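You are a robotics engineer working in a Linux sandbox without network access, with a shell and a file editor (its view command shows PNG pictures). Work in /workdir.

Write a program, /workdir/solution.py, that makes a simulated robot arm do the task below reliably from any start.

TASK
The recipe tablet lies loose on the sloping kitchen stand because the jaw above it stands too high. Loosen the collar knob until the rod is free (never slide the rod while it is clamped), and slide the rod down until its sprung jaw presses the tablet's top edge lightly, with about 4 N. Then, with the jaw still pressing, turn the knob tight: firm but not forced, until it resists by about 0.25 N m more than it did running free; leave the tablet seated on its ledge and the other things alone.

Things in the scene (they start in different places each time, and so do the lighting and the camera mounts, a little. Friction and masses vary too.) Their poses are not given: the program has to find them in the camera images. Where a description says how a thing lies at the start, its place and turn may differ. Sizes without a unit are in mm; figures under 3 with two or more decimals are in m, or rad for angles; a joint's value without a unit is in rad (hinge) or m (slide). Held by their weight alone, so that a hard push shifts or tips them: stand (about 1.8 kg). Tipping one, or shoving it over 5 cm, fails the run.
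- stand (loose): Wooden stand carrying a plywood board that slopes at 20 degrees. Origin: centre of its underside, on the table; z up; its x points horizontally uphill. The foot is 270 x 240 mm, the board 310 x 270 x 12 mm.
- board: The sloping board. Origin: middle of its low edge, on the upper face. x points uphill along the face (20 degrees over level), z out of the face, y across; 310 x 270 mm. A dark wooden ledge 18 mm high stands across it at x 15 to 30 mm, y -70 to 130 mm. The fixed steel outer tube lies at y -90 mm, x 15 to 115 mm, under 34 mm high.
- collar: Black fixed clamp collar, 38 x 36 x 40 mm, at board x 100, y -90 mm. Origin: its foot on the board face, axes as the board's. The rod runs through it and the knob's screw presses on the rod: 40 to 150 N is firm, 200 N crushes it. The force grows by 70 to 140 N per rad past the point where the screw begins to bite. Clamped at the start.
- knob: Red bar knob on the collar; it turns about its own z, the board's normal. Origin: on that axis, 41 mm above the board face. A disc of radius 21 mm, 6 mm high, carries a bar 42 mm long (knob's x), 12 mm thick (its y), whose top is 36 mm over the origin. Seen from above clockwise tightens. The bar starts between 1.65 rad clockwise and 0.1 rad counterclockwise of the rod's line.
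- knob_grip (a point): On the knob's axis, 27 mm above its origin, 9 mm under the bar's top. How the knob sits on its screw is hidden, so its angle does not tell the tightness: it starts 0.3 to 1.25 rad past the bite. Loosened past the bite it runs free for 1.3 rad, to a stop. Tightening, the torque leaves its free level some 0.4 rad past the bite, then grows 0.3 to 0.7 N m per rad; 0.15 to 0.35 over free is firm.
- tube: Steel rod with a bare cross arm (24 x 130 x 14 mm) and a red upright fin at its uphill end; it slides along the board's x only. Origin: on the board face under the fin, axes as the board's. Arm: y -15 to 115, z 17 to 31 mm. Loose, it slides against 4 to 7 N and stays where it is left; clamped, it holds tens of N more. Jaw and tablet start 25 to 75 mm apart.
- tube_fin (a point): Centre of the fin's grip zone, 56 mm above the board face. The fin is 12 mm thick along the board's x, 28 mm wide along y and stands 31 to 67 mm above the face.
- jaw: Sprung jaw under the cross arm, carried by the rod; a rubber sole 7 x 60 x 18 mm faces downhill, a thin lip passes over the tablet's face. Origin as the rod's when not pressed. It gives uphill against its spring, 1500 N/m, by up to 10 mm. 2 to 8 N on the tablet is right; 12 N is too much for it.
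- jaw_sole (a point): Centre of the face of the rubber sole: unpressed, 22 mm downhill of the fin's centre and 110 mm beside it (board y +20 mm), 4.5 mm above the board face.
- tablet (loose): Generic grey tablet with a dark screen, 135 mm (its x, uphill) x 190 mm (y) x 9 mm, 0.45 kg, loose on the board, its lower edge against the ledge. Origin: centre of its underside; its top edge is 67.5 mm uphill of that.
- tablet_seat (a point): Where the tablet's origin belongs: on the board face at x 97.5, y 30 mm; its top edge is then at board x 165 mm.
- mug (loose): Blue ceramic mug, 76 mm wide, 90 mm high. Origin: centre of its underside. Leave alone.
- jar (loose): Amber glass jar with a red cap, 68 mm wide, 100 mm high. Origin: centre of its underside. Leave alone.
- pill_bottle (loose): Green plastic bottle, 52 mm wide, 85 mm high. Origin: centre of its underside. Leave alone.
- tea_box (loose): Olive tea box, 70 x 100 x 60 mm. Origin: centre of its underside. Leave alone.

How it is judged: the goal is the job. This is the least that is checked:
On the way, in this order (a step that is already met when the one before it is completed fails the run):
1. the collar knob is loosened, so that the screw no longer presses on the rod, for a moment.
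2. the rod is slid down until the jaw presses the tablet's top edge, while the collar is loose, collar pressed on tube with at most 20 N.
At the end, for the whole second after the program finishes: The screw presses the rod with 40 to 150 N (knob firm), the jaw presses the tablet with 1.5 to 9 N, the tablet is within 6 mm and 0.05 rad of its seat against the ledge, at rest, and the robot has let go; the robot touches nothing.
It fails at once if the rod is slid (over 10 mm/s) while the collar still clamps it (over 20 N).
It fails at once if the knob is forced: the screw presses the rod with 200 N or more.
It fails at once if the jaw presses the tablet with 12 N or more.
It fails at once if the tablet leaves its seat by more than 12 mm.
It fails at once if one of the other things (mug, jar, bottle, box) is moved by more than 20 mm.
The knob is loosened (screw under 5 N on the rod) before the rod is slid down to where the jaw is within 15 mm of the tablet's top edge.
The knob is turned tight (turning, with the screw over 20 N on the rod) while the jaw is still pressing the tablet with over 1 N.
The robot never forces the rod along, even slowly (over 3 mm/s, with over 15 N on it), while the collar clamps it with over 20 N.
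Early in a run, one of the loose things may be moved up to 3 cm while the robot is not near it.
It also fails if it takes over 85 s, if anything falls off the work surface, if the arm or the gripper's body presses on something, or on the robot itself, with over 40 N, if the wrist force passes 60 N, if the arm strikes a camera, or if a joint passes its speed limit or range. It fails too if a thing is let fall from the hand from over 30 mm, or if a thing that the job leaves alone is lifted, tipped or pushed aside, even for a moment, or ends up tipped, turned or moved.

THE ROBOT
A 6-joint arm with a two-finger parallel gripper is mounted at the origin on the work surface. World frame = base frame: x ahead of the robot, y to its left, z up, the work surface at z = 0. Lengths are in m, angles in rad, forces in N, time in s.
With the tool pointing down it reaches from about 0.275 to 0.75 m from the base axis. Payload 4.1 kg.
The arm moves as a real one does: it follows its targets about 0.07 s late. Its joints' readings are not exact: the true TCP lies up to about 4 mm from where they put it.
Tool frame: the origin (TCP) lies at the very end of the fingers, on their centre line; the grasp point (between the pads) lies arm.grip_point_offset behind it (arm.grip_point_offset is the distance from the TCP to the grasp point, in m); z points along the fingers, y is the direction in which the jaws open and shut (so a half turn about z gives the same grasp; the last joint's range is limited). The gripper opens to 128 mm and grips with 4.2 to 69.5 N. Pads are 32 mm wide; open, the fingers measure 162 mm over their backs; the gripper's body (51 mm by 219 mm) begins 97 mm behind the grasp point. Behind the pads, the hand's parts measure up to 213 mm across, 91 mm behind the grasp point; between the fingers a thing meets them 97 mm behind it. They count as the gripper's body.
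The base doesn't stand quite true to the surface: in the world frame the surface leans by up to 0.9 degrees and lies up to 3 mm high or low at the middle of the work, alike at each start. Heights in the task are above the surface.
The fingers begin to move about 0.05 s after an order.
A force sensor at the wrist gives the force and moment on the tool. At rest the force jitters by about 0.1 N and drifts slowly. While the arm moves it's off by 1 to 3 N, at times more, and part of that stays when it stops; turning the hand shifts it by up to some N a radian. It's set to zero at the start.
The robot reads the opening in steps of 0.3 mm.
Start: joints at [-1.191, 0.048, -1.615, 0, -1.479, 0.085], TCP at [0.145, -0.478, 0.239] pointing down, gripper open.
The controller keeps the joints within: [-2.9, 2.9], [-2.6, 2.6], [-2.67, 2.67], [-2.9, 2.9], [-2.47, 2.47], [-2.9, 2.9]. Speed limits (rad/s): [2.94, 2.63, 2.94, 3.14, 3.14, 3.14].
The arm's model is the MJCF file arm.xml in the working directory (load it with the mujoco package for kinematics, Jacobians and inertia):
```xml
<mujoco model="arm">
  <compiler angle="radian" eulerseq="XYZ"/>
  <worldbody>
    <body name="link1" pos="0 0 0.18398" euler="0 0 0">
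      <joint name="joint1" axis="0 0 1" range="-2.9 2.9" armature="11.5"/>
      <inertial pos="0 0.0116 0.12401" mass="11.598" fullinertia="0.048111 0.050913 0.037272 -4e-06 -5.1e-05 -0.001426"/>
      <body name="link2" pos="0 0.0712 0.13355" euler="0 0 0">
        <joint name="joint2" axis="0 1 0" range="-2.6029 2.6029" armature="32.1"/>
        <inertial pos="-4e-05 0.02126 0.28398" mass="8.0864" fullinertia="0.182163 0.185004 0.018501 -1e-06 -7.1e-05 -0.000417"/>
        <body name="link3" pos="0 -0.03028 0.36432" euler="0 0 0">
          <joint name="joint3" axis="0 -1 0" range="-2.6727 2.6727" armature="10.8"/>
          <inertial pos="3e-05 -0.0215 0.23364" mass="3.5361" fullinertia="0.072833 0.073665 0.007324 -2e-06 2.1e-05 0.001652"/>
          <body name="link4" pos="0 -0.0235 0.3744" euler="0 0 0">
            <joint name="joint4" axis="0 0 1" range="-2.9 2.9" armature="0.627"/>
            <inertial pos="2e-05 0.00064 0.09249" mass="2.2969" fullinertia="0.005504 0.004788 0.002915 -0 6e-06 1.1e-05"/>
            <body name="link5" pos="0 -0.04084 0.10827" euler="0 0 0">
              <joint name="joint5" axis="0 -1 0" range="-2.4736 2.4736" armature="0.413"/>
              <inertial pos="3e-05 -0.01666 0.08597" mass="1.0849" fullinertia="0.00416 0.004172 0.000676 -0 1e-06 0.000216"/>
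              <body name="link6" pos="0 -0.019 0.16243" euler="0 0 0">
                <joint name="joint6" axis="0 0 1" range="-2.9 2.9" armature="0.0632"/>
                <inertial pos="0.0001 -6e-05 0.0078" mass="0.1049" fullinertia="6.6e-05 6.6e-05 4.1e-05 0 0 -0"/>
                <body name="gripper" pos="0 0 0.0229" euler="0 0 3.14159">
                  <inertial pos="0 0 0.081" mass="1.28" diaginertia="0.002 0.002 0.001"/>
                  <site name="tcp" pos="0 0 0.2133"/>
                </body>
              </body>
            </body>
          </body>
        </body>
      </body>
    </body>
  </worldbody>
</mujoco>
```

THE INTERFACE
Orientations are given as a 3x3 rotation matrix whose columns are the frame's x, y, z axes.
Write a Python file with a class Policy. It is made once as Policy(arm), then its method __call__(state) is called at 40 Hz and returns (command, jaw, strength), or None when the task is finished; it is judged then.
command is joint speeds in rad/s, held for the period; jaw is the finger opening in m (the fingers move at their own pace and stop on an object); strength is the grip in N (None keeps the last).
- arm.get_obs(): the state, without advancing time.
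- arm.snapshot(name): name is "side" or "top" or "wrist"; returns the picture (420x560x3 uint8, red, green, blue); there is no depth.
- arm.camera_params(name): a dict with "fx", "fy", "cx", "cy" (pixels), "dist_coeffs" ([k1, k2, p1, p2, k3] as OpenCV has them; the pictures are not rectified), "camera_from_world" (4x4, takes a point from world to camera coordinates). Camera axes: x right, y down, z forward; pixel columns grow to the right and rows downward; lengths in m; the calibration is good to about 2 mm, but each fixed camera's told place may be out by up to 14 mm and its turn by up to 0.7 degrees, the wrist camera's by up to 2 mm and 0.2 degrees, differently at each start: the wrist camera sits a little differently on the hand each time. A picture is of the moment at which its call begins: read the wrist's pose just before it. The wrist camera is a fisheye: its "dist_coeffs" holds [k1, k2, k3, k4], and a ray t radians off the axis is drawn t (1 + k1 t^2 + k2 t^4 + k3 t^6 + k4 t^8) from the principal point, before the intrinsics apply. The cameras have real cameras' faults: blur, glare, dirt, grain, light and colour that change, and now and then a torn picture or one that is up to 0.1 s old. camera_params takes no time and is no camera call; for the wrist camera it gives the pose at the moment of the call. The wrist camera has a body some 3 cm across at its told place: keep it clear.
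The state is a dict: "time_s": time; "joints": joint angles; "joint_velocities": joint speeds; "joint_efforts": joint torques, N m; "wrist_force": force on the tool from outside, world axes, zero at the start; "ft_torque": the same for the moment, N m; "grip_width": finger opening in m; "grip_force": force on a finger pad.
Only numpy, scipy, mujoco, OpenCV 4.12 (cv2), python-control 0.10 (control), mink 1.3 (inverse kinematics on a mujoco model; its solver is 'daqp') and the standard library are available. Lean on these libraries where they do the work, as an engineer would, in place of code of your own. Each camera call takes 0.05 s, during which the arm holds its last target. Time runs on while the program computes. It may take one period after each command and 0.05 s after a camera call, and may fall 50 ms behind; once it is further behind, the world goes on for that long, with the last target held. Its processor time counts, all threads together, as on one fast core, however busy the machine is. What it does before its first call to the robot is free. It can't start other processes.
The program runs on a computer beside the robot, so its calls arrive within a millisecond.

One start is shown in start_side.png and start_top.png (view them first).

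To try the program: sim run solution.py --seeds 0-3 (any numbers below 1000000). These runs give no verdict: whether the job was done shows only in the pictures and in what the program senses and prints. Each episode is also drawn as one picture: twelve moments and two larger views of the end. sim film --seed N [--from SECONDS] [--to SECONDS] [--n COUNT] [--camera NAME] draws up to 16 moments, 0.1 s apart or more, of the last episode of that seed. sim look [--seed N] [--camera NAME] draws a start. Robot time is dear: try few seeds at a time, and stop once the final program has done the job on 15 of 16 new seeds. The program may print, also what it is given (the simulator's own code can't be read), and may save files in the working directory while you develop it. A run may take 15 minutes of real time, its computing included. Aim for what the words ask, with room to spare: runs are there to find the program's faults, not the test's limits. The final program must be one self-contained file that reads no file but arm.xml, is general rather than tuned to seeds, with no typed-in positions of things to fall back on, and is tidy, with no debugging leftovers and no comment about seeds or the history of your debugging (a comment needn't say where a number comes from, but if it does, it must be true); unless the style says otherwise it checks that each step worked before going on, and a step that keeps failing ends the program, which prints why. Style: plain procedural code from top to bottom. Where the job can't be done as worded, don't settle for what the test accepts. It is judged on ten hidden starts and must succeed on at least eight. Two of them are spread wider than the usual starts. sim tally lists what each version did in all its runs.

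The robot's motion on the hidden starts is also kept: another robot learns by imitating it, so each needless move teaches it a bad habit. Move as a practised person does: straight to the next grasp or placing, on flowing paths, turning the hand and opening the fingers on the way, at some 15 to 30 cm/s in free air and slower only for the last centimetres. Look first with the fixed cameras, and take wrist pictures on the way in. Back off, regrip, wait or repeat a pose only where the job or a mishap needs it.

```bash
cd /workdir; ls -la; sim --help; cat arm.xml | head -5; nproc
```

View /workdir/start_side.png

View /workdir/start_top.png

```text
total 792
drwxr-xr-x  3 agent agent   4096 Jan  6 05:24 .
drwxr-xr-x 23 root  root    4096 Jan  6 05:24 ..
-rw-r--r--  1 agent agent   2093 Jan  1  1970 arm.xml
drwxr-xr-x  2 agent agent   4096 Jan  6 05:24 pics
-rw-r--r--  1 agent agent 249901 Jan  1  1970 start_side.png
-rw-r--r--  1 agent agent 538307 Jan  1  1970 start_top.png
usage: sim [-h] {run,look,film,tally} ...

positional arguments:
  {run,look,film,tally}

options:
  -h, --help            show this help message and exit
<mujoco model="arm">
  <compiler angle="radian" eulerseq="XYZ"/>
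  <worldbody>
    <body name="link1" pos="0 0 0.18398" euler="0 0 0">
      <joint name="joint1" axis="0 0 1" range="-2.9 2.9" armature="11.5"/>
4
```

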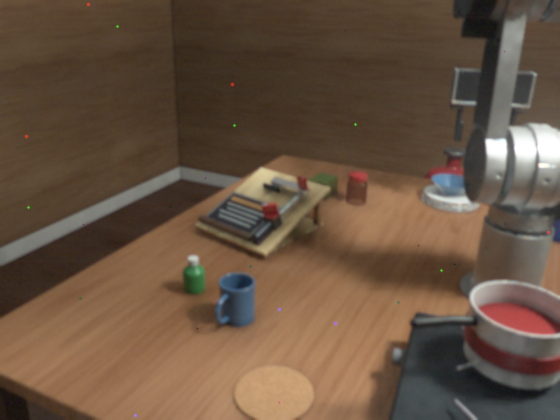

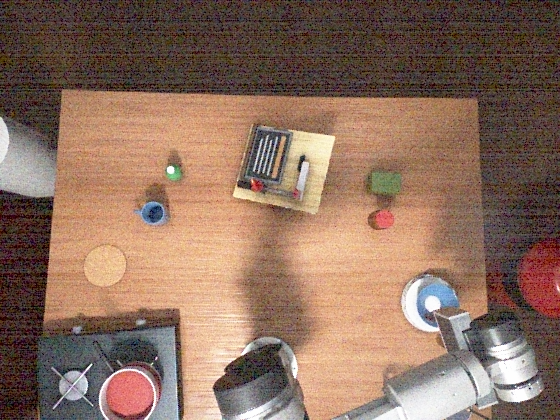

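```bash
cd /workdir; for c in run look film tally; do sim $c --help; done; ls pics; python3 -c "import cv2,scipy,mujoco;print(cv2.__version__,scipy.__version__,mujoco.__version__)"; pip list 2>/dev/null
```

```text
usage: sim run [-h] [--seeds SEEDS] [--film] program

positional arguments:
  program

options:
  -h, --help     show this help message and exit
  --seeds SEEDS
  --film
usage: sim look [-h] [--seed SEED] [--camera CAMERA]

options:
  -h, --help       show this help message and exit
  --seed SEED
  --camera CAMERA
usage: sim film [-h] [--seed SEED] [--from START] [--to STOP] [--n N]
                [--camera CAMERA]

options:
  -h, --help       show this help message and exit
  --seed SEED
  --from START
  --to STOP
  --n N
  --camera CAMERA
usage: sim tally [-h] [program]

positional arguments:
  program

options:
  -h, --help  show this help message and exit
4.12.0 1.16.1 3.10.0
```

```bash
cd /workdir; mkdir -p dev data; cat > dev/probe0.py <<'E'
import numpy as np, cv2, pickle, os, time
class Policy:
    def __init__(s, arm):
        s.arm=arm
        print([a for a in dir(arm) if not a.startswith('_')], arm.grip_point_offset)
    def __call__(s, st):
        a=s.arm; d={}
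        for n in ['top','side','wrist']:
            d[n]=(a.camera_params(n), a.snapshot(n), a.snapshot(n))
        d['st']=st
        k=len([f for f in os.listdir('/workdir/data') if f.startswith('p0')])
        if k==0:
            print(st)
            for n in ['top','side','wrist']: print(n,d[n][0])
        pickle.dump(d,open('/workdir/data/p0_%d.pkl'%time.time_ns(),'wb'))
        return None
E
time sim run dev/probe0.py --seeds 0-7; ls data pics
```

```text
seed 0: ran (1.6 s)
  peaks (forces smoothed over 0.04 s; joint_speed as a share of its limit): {'wrist_N': 0.04, 'joint_speed': 0.0}
  printed:
    ['IKError', 'camera_params', 'get_obs', 'grip_point_offset', 'snapshot'] 0.0115
seed 1: ran (1.6 s)
  peaks (forces smoothed over 0.04 s; joint_speed as a share of its limit): {'wrist_N': 0.04, 'joint_speed': 0.0}
  printed:
    ['IKError', 'camera_params', 'get_obs', 'grip_point_offset', 'snapshot'] 0.0115
seed 2: ran (1.6 s)
  peaks (forces smoothed over 0.04 s; joint_speed as a share of its limit): {'wrist_N': 0.04, 'joint_speed': 0.0}
  printed:
    ['IKError', 'camera_params', 'get_obs', 'grip_point_offset', 'snapshot'] 0.0115
seed 3: ran (1.6 s)
  peaks (forces smoothed over 0.04 s; joint_speed as a share of its limit): {'wrist_N': 0.04, 'joint_speed': 0.0}
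  printed:
    ['IKError', 'camera_params', 'get_obs', 'grip_point_offset', 'snapshot'] 0.0115
    {'time_s': 0.0, 'joints': array([-1.19109612e+00,  4.81906675e-02, -1.61561048e+00,  8.06295786e-05,
           -1.47892591e+00,  8.48996052e-02]), 'joint_velocities': array([-0.00096767,  0.00152817,  0.00038442,  0.00155626, -0.00046212,
           -0.00100177]), 'joint_efforts': array([ 1.56360202e-01, -3.71408156e+01,  3.02722094e+01, -1.37276278e+00,
            3.85875548e-02, -5.98291984e-04]), 'wrist_force': array([0., 0., 0.]), 'ft_torque': array([-0.00482431,  0.00075562,  0.00367769]), 'grip_force': 0.0, 'grip_width': 0.128366}
    top {'fx': 424.375, 'fy': 424.375, 'cx': 271.625, 'cy': 191.5625, 'dist_coeffs': array([ 0.16, -0.22,  0.  ,  0.  ,  0.  ]), 'camera_from_world': array([[ 0.01520194, -0.9998697 ,  0.00542927, -0.01210591],
           [-0.99501163, -0.01566305, -0.09852168,  0.5811141 ],
           [ 0.09859388, -0.00390447, -0.99512009,  1.49001921],
           [ 0.        ,  0.        ,  0.        ,  1.        ]])}
    side {'fx': 532.7233333333334, 'fy': 532.2683333333334, 'cx': 273.2816666666667, 'cy': 204.41333333333333, 'dist_coeffs': array([0., 0., 0., 0., 0.]), 'camera_from_world': array([[-0.89883004, -0.4379273 ,  0.01800665,  0.54000533],
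           [-0.17801567,  0.32721207, -0.92803161,  0.20352982],
           [ 0.40051838, -0.83734816, -0.37206597,  1.30621452],
           [ 0.        ,  0.        ,  0.        ,  1.        ]])}
    wrist {'fx': 189.95666666666668, 'fy': 169.06166666666667, 'cx': 281.53583333333336, 'cy': 212.6966666666667, 'dist_coeffs': array([-0.01477, -0.03108,  0.00975, -0.00104]), 'camera_from_world': array([[-9.56748994e-01, -2.90914500e-01, -3.41782929e-04,
            -1.98323873e-02],
           [-2.81658374e-01,  9.26012502e-01,  2.51335246e-01,
             4.50967704e-01],
           [-7.28005721e-02,  2.40561010e-01, -9.67900035e-01,
             5.63230593e-01],
           [ 0.00000000e+00,  0.00000000e+00,  0.00000000e+00,
             1.00000000e+00]])}
seed 4: ran (1.6 s)
  peaks (forces smoothed over 0.04 s; joint_speed as a share of its limit): {'wrist_N': 0.04, 'joint_speed': 0.0}
  printed:
    ['IKError', 'camera_params', 'get_obs', 'grip_point_offset', 'snapshot'] 0.0115
seed 5: ran (1.6 s)
  peaks (forces smoothed over 0.04 s; joint_speed as a share of its limit): {'wrist_N': 0.04, 'joint_speed': 0.0}
  printed:
    ['IKError', 'camera_params', 'get_obs', 'grip_point_offset', 'snapshot'] 0.0115
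seed 6: ran (1.6 s)
  peaks (forces smoothed over 0.04 s; joint_speed as a share of its limit): {'wrist_N': 0.04, 'joint_speed': 0.0}
  printed:
    ['IKError', 'camera_params', 'get_obs', 'grip_point_offset', 'snapshot'] 0.0115
seed 7: ran (1.6 s)
  peaks (forces smoothed over 0.04 s; joint_speed as a share of its limit): {'wrist_N': 0.04, 'joint_speed': 0.0}
  printed:
    ['IKError', 'camera_params', 'get_obs', 'grip_point_offset', 'snapshot'] 0.0115
8 run
data:
p0_1799213291378215779.pkl
p0_1799213291588968543.pkl
p0_1799213291594109351.pkl
p0_1799213291888069539.pkl
p0_1799213295026503136.pkl
p0_1799213295404657689.pkl
p0_1799213295435407555.pkl
p0_1799213295568361213.pkl

pics:

real	0m7.954s
user	0m0.022s
sys	0m0.004s
```

```bash
cd /workdir; cat > dev/m.py <<'E'
import pickle,glob,cv2,numpy as np
D=[pickle.load(open(f,'rb')) for f in sorted(glob.glob('data/p0_*'))]
def grid(L,n): return np.vstack([np.hstack(L[i:i+n]) for i in range(0,len(L),n)])[:,:,::-1]
cv2.imwrite('pics/top.png',grid([d['top'][1] for d in D]+[D[0]['wrist'][1]],3))
cv2.imwrite('pics/side.png',grid([d['side'][1] for d in D]+[D[1]['wrist'][1]],3))
import mujoco
m=mujoco.MjModel.from_xml_path('arm.xml');dd=mujoco.MjData(m)
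np.set_printoptions(precision=4,suppress=True)
for d in D:
    dd.qpos[:]=d['st']['joints'];mujoco.mj_kinematics(m,dd)
    T=np.eye(4);T[:3,:3]=dd.site_xmat[0].reshape(3,3);T[:3,3]=dd.site_xpos[0]
    X=np.linalg.inv(T)@np.linalg.inv(d['wrist'][0]['camera_from_world'])
    print(X[:3,3],np.linalg.inv(d['top'][0]['camera_from_world'])[:3,3],np.linalg.inv(d['side'][0]['camera_from_world'])[:3,3])
print(T,X)
E
python3 dev/m.py
```

View /workdir/pics/top.png

View /workdir/pics/side.png

```text
[ 0.0784  0.0197 -0.1939] [0.4315 0.0028 1.5401] [-0.0016  1.2636  0.6652]
[ 0.0784  0.0197 -0.1939] [0.3986 0.0382 1.4986] [-0.0021  1.2421  0.6655]
[ 0.0784  0.0197 -0.1939] [0.4092 0.0146 1.5231] [-0.0188  1.2455  0.6687]
[ 0.0784  0.0197 -0.1939] [0.4034 0.0057 1.5089] [-0.0149  1.2579  0.675 ]
[ 0.0784  0.0197 -0.1939] [0.417  0.0079 1.519 ] [-0.0259  1.2508  0.6638]
[ 0.0784  0.0197 -0.1939] [0.3814 0.0132 1.5093] [-0.0281  1.244   0.6675]
[ 0.0784  0.0197 -0.1939] [0.3948 0.0215 1.5015] [-0.0206  1.2767  0.6614]
[ 0.0784  0.0197 -0.1939] [0.4066 0.0147 1.529 ] [-0.0165  1.2409  0.6882]
[[ 0.2906 -0.9569 -0.0004  0.1451]
 [-0.9569 -0.2906  0.0011 -0.4779]
 [-0.0011  0.     -1.      0.238 ]
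 [ 0.      0.      0.      1.    ]] [[ 0.0004 -0.9682 -0.2502  0.0784]
 [ 1.      0.0005 -0.0003  0.0197]
 [ 0.0004 -0.2502  0.9682 -0.1939]
 [ 0.      0.      0.      1.    ]]
```

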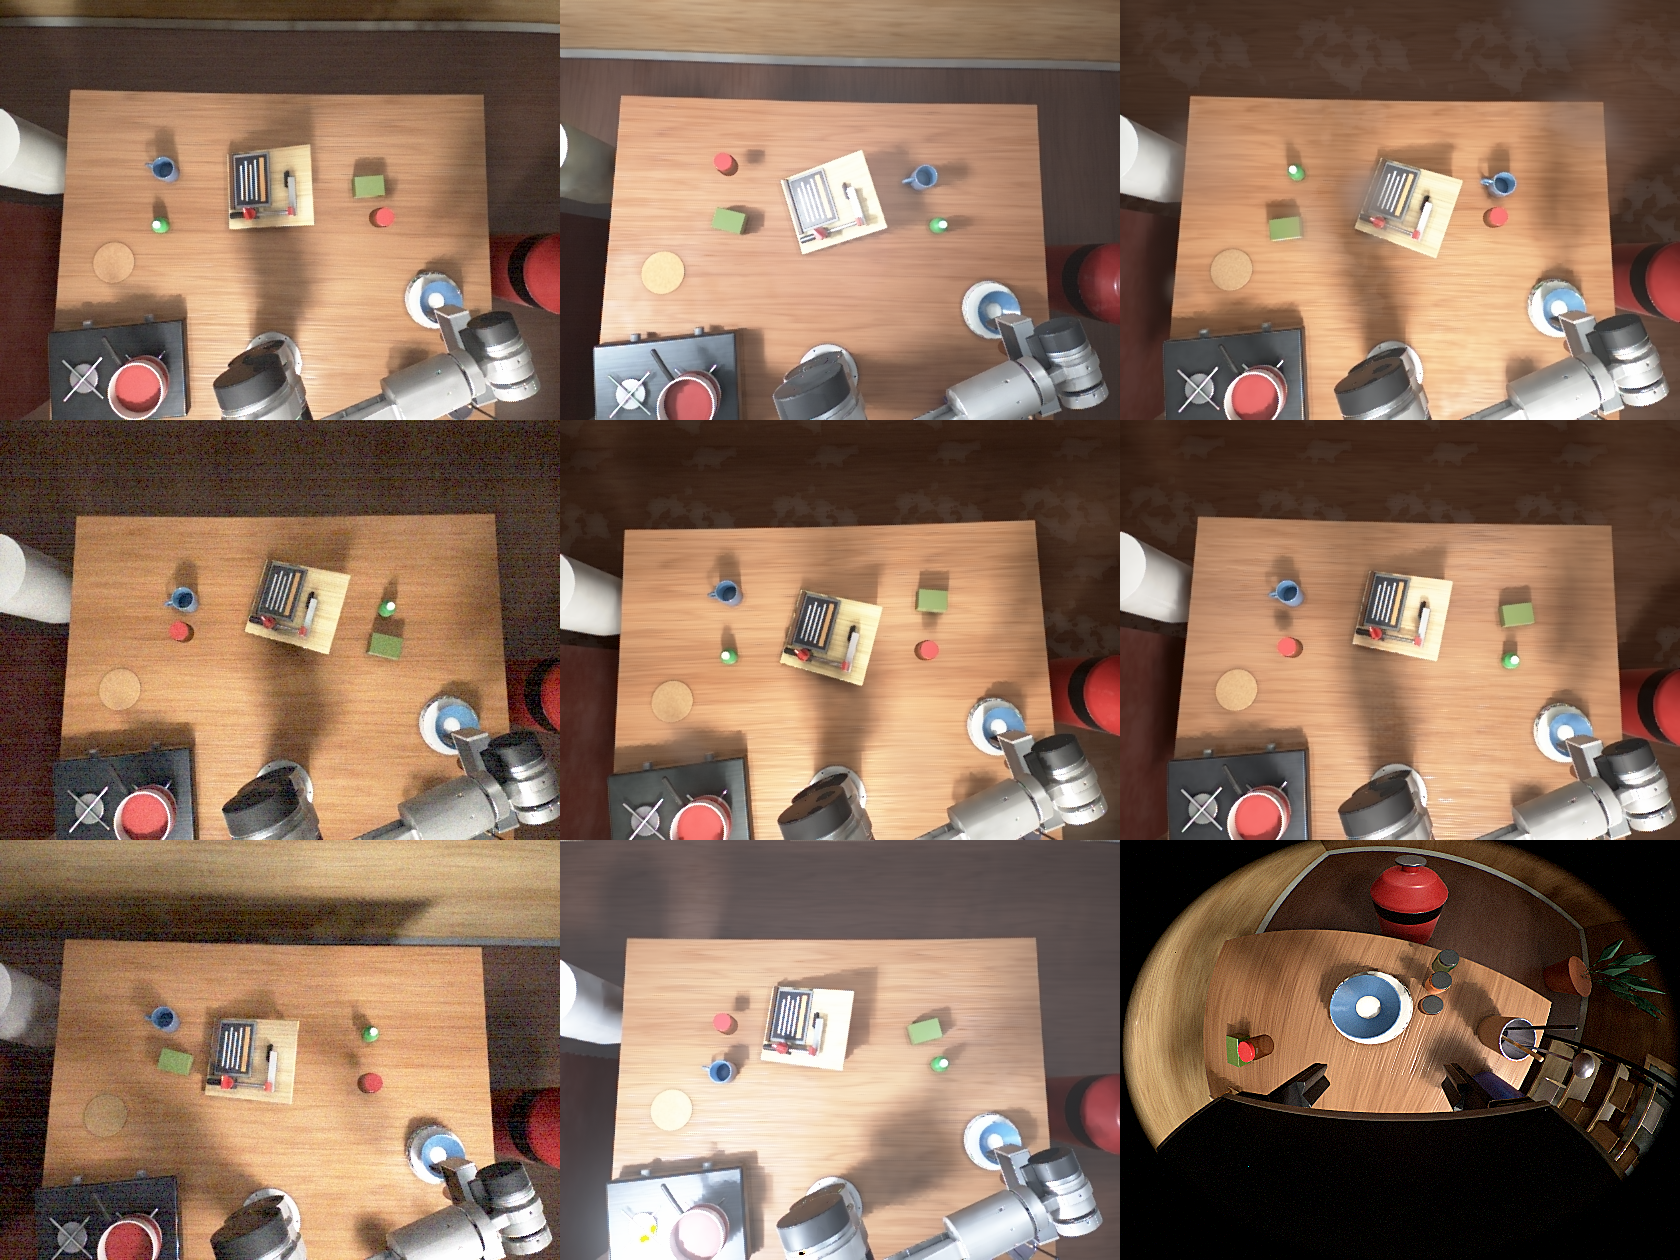

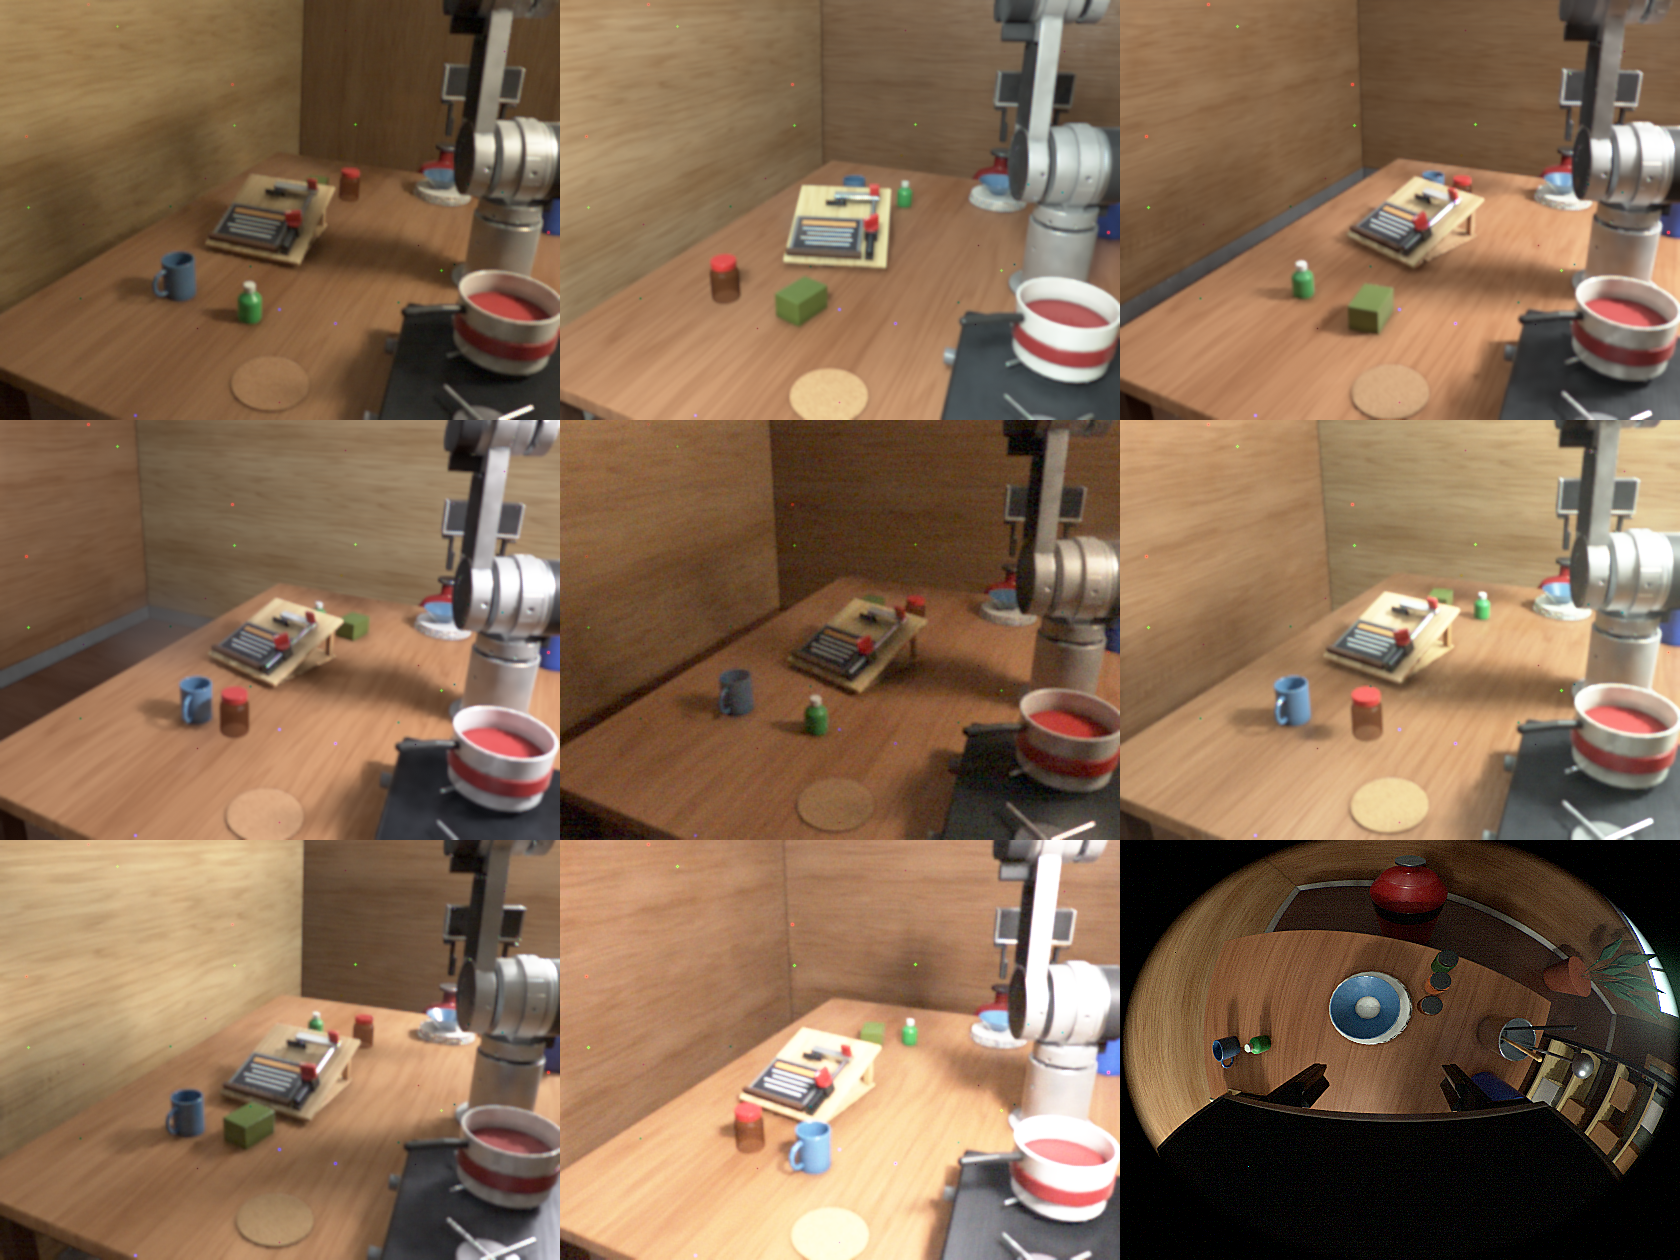

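```bash
cd /workdir; cat > dev/m2.py <<'E'
import pickle,glob,cv2,numpy as np
D=[pickle.load(open(f,'rb')) for f in sorted(glob.glob('data/p0_*'))]
def grid(L,n): return np.vstack([np.hstack(L[i:i+n]) for i in range(0,len(L),n)])[:,:,::-1]
cv2.imwrite('pics/top.png',grid([cv2.resize(d['top'][1][120:280,190:360],None,fx=2.8,fy=2.8,interpolation=cv2.INTER_CUBIC) for d in D]+[cv2.resize(d['side'][1][140:300,180:350],None,fx=2.8,fy=2.8,interpolation=cv2.INTER_CUBIC) for d in D[:4]],4))
E
python3 dev/m2.py; sim look --seed 0 --camera top; ls pics
```

View /workdir/pics/top.png

```text
picture: /workdir/pics/look_1.png
look_1.png
side.png
top.png
```

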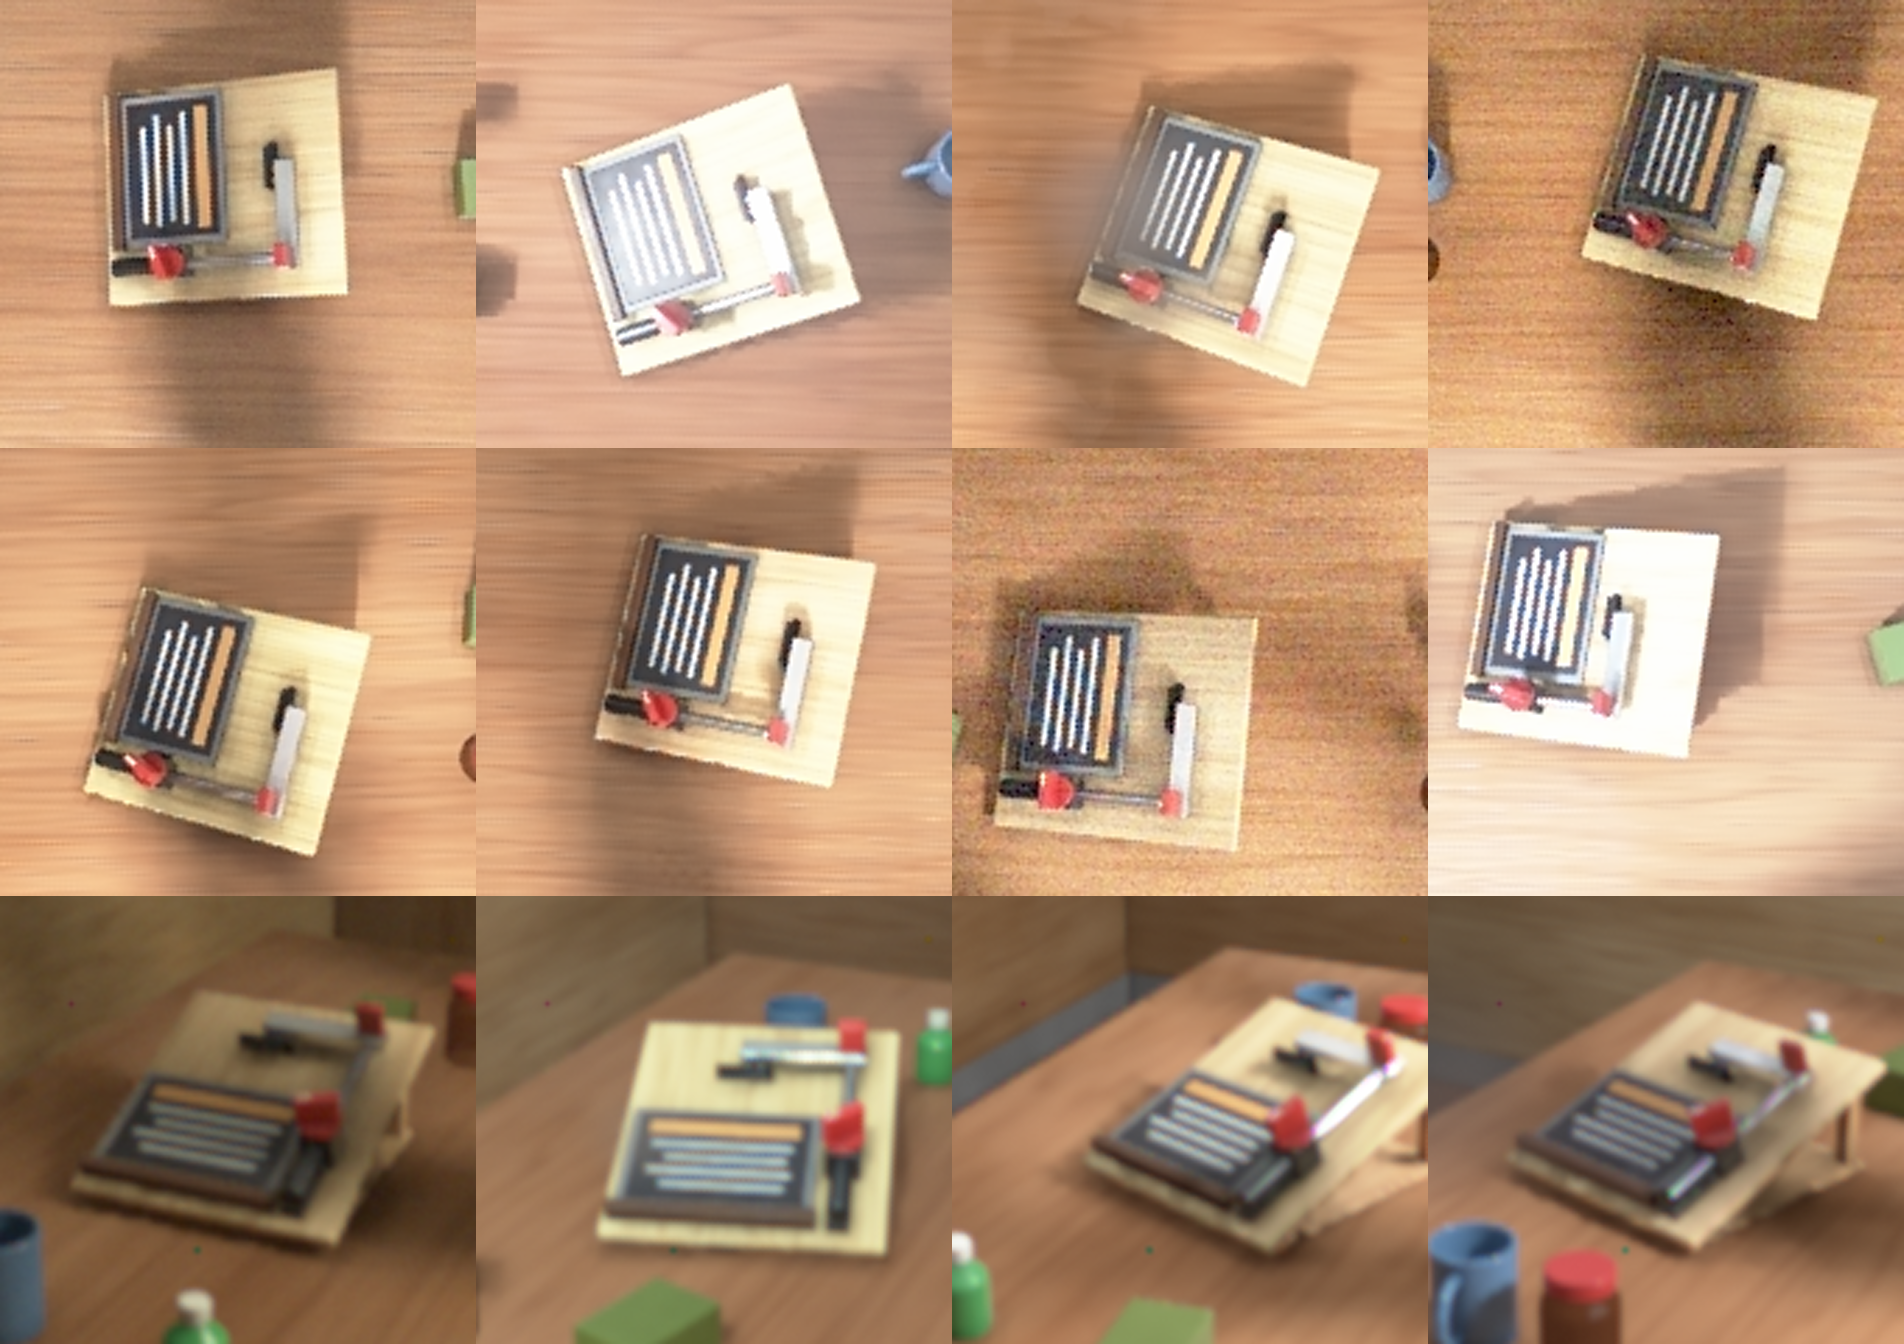

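```bash
cd /workdir; cat > dev/base.py <<'E'
import numpy as np, cv2, mujoco
from scipy.spatial.transform import Rotation as Rot
cv2.setNumThreads(1)
DT=0.025; SLOPE=np.radians(20); H=0.035
M=mujoco.MjModel.from_xml_path('arm.xml'); D=mujoco.MjData(M)
def fk(q):
    D.qpos[:]=q; mujoco.mj_kinematics(M,D)
    return D.site_xpos[0].copy(), D.site_xmat[0].reshape(3,3).copy()
def ik(p,R,q):
    q=q.copy();J=np.zeros((6,6))
    for _ in range(30):
        p0,R0=fk(q); e=np.r_[p-p0,Rot.from_matrix(R@R0.T).as_rotvec()]
        if np.abs(e).max()<1e-6:break
        mujoco.mj_comPos(M,D);mujoco.mj_jacSite(M,D,J[:3],J[3:],0)
        d=np.linalg.solve(J.T@J+1e-6*np.eye(6),J.T@e); q+=d*min(1,0.4/np.abs(d).max())
    return q
def project(cam,P):
    T=cam['camera_from_world'];C=P@T[:3,:3].T+T[:3,3];k=cam['dist_coeffs']
    if len(k)==4:
        r=np.hypot(C[...,0],C[...,1])+1e-12;t=np.arctan2(r,C[...,2]);t2=t*t
        s=t*(1+t2*(k[0]+t2*(k[1]+t2*(k[2]+t2*k[3]))))/r
    else:
        r2=(C[...,0]**2+C[...,1]**2)/C[...,2]**2
        s=(1+r2*(k[0]+r2*(k[1]+r2*k[4])))/C[...,2]
    return np.stack([cam['fx']*s*C[...,0]+cam['cx'],cam['fy']*s*C[...,1]+cam['cy']],-1)
def board(x,y,z,yaw):
    return np.array([x,y,z]),Rot.from_euler('ZY',[yaw,-SLOPE]).as_matrix()
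def feat(im):
    f=im.astype(np.float32);r,g,b=f[...,0],f[...,1],f[...,2]
    return np.dstack([(r+g)/2,1.0*(r-g)])
def coarse(im,cam):
    px=0.005
    xs=np.arange(0.15,0.95,px);ys=np.arange(-0.55,0.55,px)
    G=np.stack(np.broadcast_arrays(xs[None],ys[:,None],H+0.055),-1)
    uv=project(cam,G).astype(np.float32)
    F=cv2.remap(feat(cv2.GaussianBlur(im,(0,0),0.8)),uv[...,0],uv[...,1],cv2.INTER_LINEAR,borderMode=cv2.BORDER_REPLICATE)
    tp=np.zeros((310,350,3),np.uint8);tp[:]=(195,135,90)
    def rect(x0,x1,y0,y1,c): tp[y0+155:y1+155,x0+20:x1+20]=c
    rect(0,310,-135,135,(235,215,150));rect(15,30,-70,130,(80,60,50));rect(30,165,-65,125,(80,80,85));rect(55,150,-45,105,(130,130,130))
    rect(15,115,-105,-75,(50,50,50));rect(60,100,-110,-70,(210,60,60))
    tp=feat(cv2.resize(tp,(int(round(350*np.cos(SLOPE)/5)),62),interpolation=cv2.INTER_AREA))
    best=(-1,)
    n=230
    for yaw in np.arange(-np.pi,np.pi,np.radians(6)):
        c,s=np.cos(yaw),np.sin(yaw);A=np.array([[c,-s,0],[s,c,0]]);A[:,2]=np.array([len(xs),len(ys)])/2-A[:,:2]@[n/2,n/2]
        W=cv2.warpAffine(F,A,(n,n),flags=cv2.INTER_LINEAR|cv2.WARP_INVERSE_MAP,borderMode=cv2.BORDER_REPLICATE)
        _,v,_,l=cv2.minMaxLoc(cv2.matchTemplate(W,tp,cv2.TM_CCOEFF_NORMED))
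        if v>best[0]:
            o=A@[l[0]+20*np.cos(SLOPE)/5-.5,l[1]+30.5,1]
            best=(v,xs[0]+o[0]*px,ys[0]+o[1]*px,yaw)
    return best
E
cat > dev/t.py <<'E'
exec(open('dev/base.py').read())
import pickle,glob,time
for f in sorted(glob.glob('data/p0_*')):
    d=pickle.load(open(f,'rb'));t=time.time();print(np.round(coarse(d['top'][1],d['top'][0]),3),time.time()-t)
E
python3 dev/t.py
cat dev/base.py > dev/probe1.py; cat >> dev/probe1.py <<'E'
import pickle,time
def run(a):
    out={'pics':[],'log':[]}
    cam=a.camera_params('top');im=a.snapshot('top');out['top']=(cam,im);out['side']=(a.camera_params('side'),a.snapshot('side'))
    v,x,y,yaw=coarse(im,cam);out['coarse']=(x,y,yaw)
    o,B=board(x,y,H,yaw)
    st=a.get_obs();q=st['joints'].copy()
    def tool(phi): 
        c,s=np.cos(phi),np.sin(phi);return B@np.array([[c,s,0],[s,-c,0],[0,0,-1]])
    def snap():
        s0=a.get_obs();c=a.camera_params('wrist');out['pics'].append((c,a.snapshot('wrist'),s0))
    for (pb,phi,T,sn) in [((.16,-.09,.22),np.pi/2,2.5,(60,80)),((.1,-.09,.16),np.pi/2,.8,()),((.1,-.09,.11),2.6,1.,()),((.1,-.09,.11),0.0,2.,())]:
        q1=ik(o+B@np.array(pb),tool(phi),q);q0=q.copy();n=int(T/DT)
        for i in range(1,n+13):
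            u=min(1,i/n);qn=q0+(q1-q0)*u**3*(10-15*u+6*u*u)
            st=yield ((qn-q)/DT,0.045,20);q=qn
            out['log'].append((st,q.copy()))
            if i in sn: snap()
        snap()
    pickle.dump(out,open('/workdir/data/p1_%d.pkl'%time.time_ns(),'wb'))
class Policy:
    def __init__(s,a): s.g=run(a);s.f=True
    def __call__(s,st):
        try:
            if s.f: s.f=False;return next(s.g)
            return s.g.send(st)
        except StopIteration: return None
E
```

```text
[ 0.673  0.577  0.152 -1.466] 0.21616005897521973
[ 0.607  0.653 -0.275  1.885] 0.2187356948852539
[ 0.629  0.6    0.098 -1.885] 0.21404147148132324
[ 0.693  0.668  0.097 -1.885] 0.21285200119018555
[ 0.673  0.576  0.153 -1.885] 0.21130609512329102
[ 0.687  0.628  0.14  -1.78 ] 0.21093368530273438
[ 0.659  0.535  0.211 -1.676] 0.21007061004638672
[ 0.647  0.643  0.234 -1.78 ] 0.2083570957183838
```

```bash
cd /workdir; sed -i 's|return np.dstack(\[(r+g)/2,1.0\*(r-g)\])|return np.dstack([0.4*g,2*(r-g),(g-b)])|' dev/base.py dev/probe1.py; python3 dev/t.py
```

```text
[ 0.713  0.587  0.149 -1.571] 0.3336622714996338
[ 0.734  0.514  0.15  -1.257] 0.3267176151275635
[ 0.709  0.6    0.098 -1.885] 0.30343127250671387
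[ 0.73   0.668  0.097 -1.885] 0.3027021884918213
[ 0.739  0.57   0.15  -1.885] 0.3090384006500244
[ 0.713  0.627  0.136 -1.78 ] 0.30734968185424805
[ 0.756  0.534  0.207 -1.676] 0.31200313568115234
[ 0.679  0.641  0.225 -1.78 ] 0.30847811698913574
```

```bash
cd /workdir; sim run dev/probe1.py --seeds 0-3; cat > dev/m3.py <<'E'
import pickle,glob,cv2,numpy as np
D=[pickle.load(open(f,'rb')) for f in sorted(glob.glob('data/p1_*'))]
def grid(L,n): return np.vstack([np.hstack(L[i:i+n]) for i in range(0,len(L),n)])[:,:,::-1]
cv2.imwrite('pics/w.png',grid([p[1] for d in D[:2] for p in d['pics']],3))
cv2.imwrite('pics/w2.png',grid([cv2.resize(d['pics'][3][1][70:330,120:420],None,fx=3,fy=3,interpolation=cv2.INTER_CUBIC) for d in D],2))
E
python3 dev/m3.py
```

View /workdir/pics/w.png

View /workdir/pics/w2.png

```text
seed 0: ran (9.51 s, 0.31 s of it while the program computed)
  peaks (forces smoothed over 0.04 s; joint_speed as a share of its limit): {'wrist_N': 4.97, 'joint_speed': 0.77}
seed 1: ran (9.48 s, 0.28 s of it while the program computed)
  peaks (forces smoothed over 0.04 s; joint_speed as a share of its limit): {'wrist_N': 4.65, 'joint_speed': 0.77}
seed 2: ran (9.5 s, 0.3 s of it while the program computed)
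  peaks (forces smoothed over 0.04 s; joint_speed as a share of its limit): {'wrist_N': 5.33, 'joint_speed': 0.77}
seed 3: ran (9.48 s, 0.28 s of it while the program computed)
  peaks (forces smoothed over 0.04 s; joint_speed as a share of its limit): {'wrist_N': 5.09, 'joint_speed': 0.77}
seed 0 drawn, picture: /workdir/pics/film_12_0.png
seed 1 drawn, picture: /workdir/pics/film_12_1.png
seed 2 drawn, picture: /workdir/pics/film_12_2.png
seed 3 drawn, picture: /workdir/pics/film_12_3.png
4 run
```

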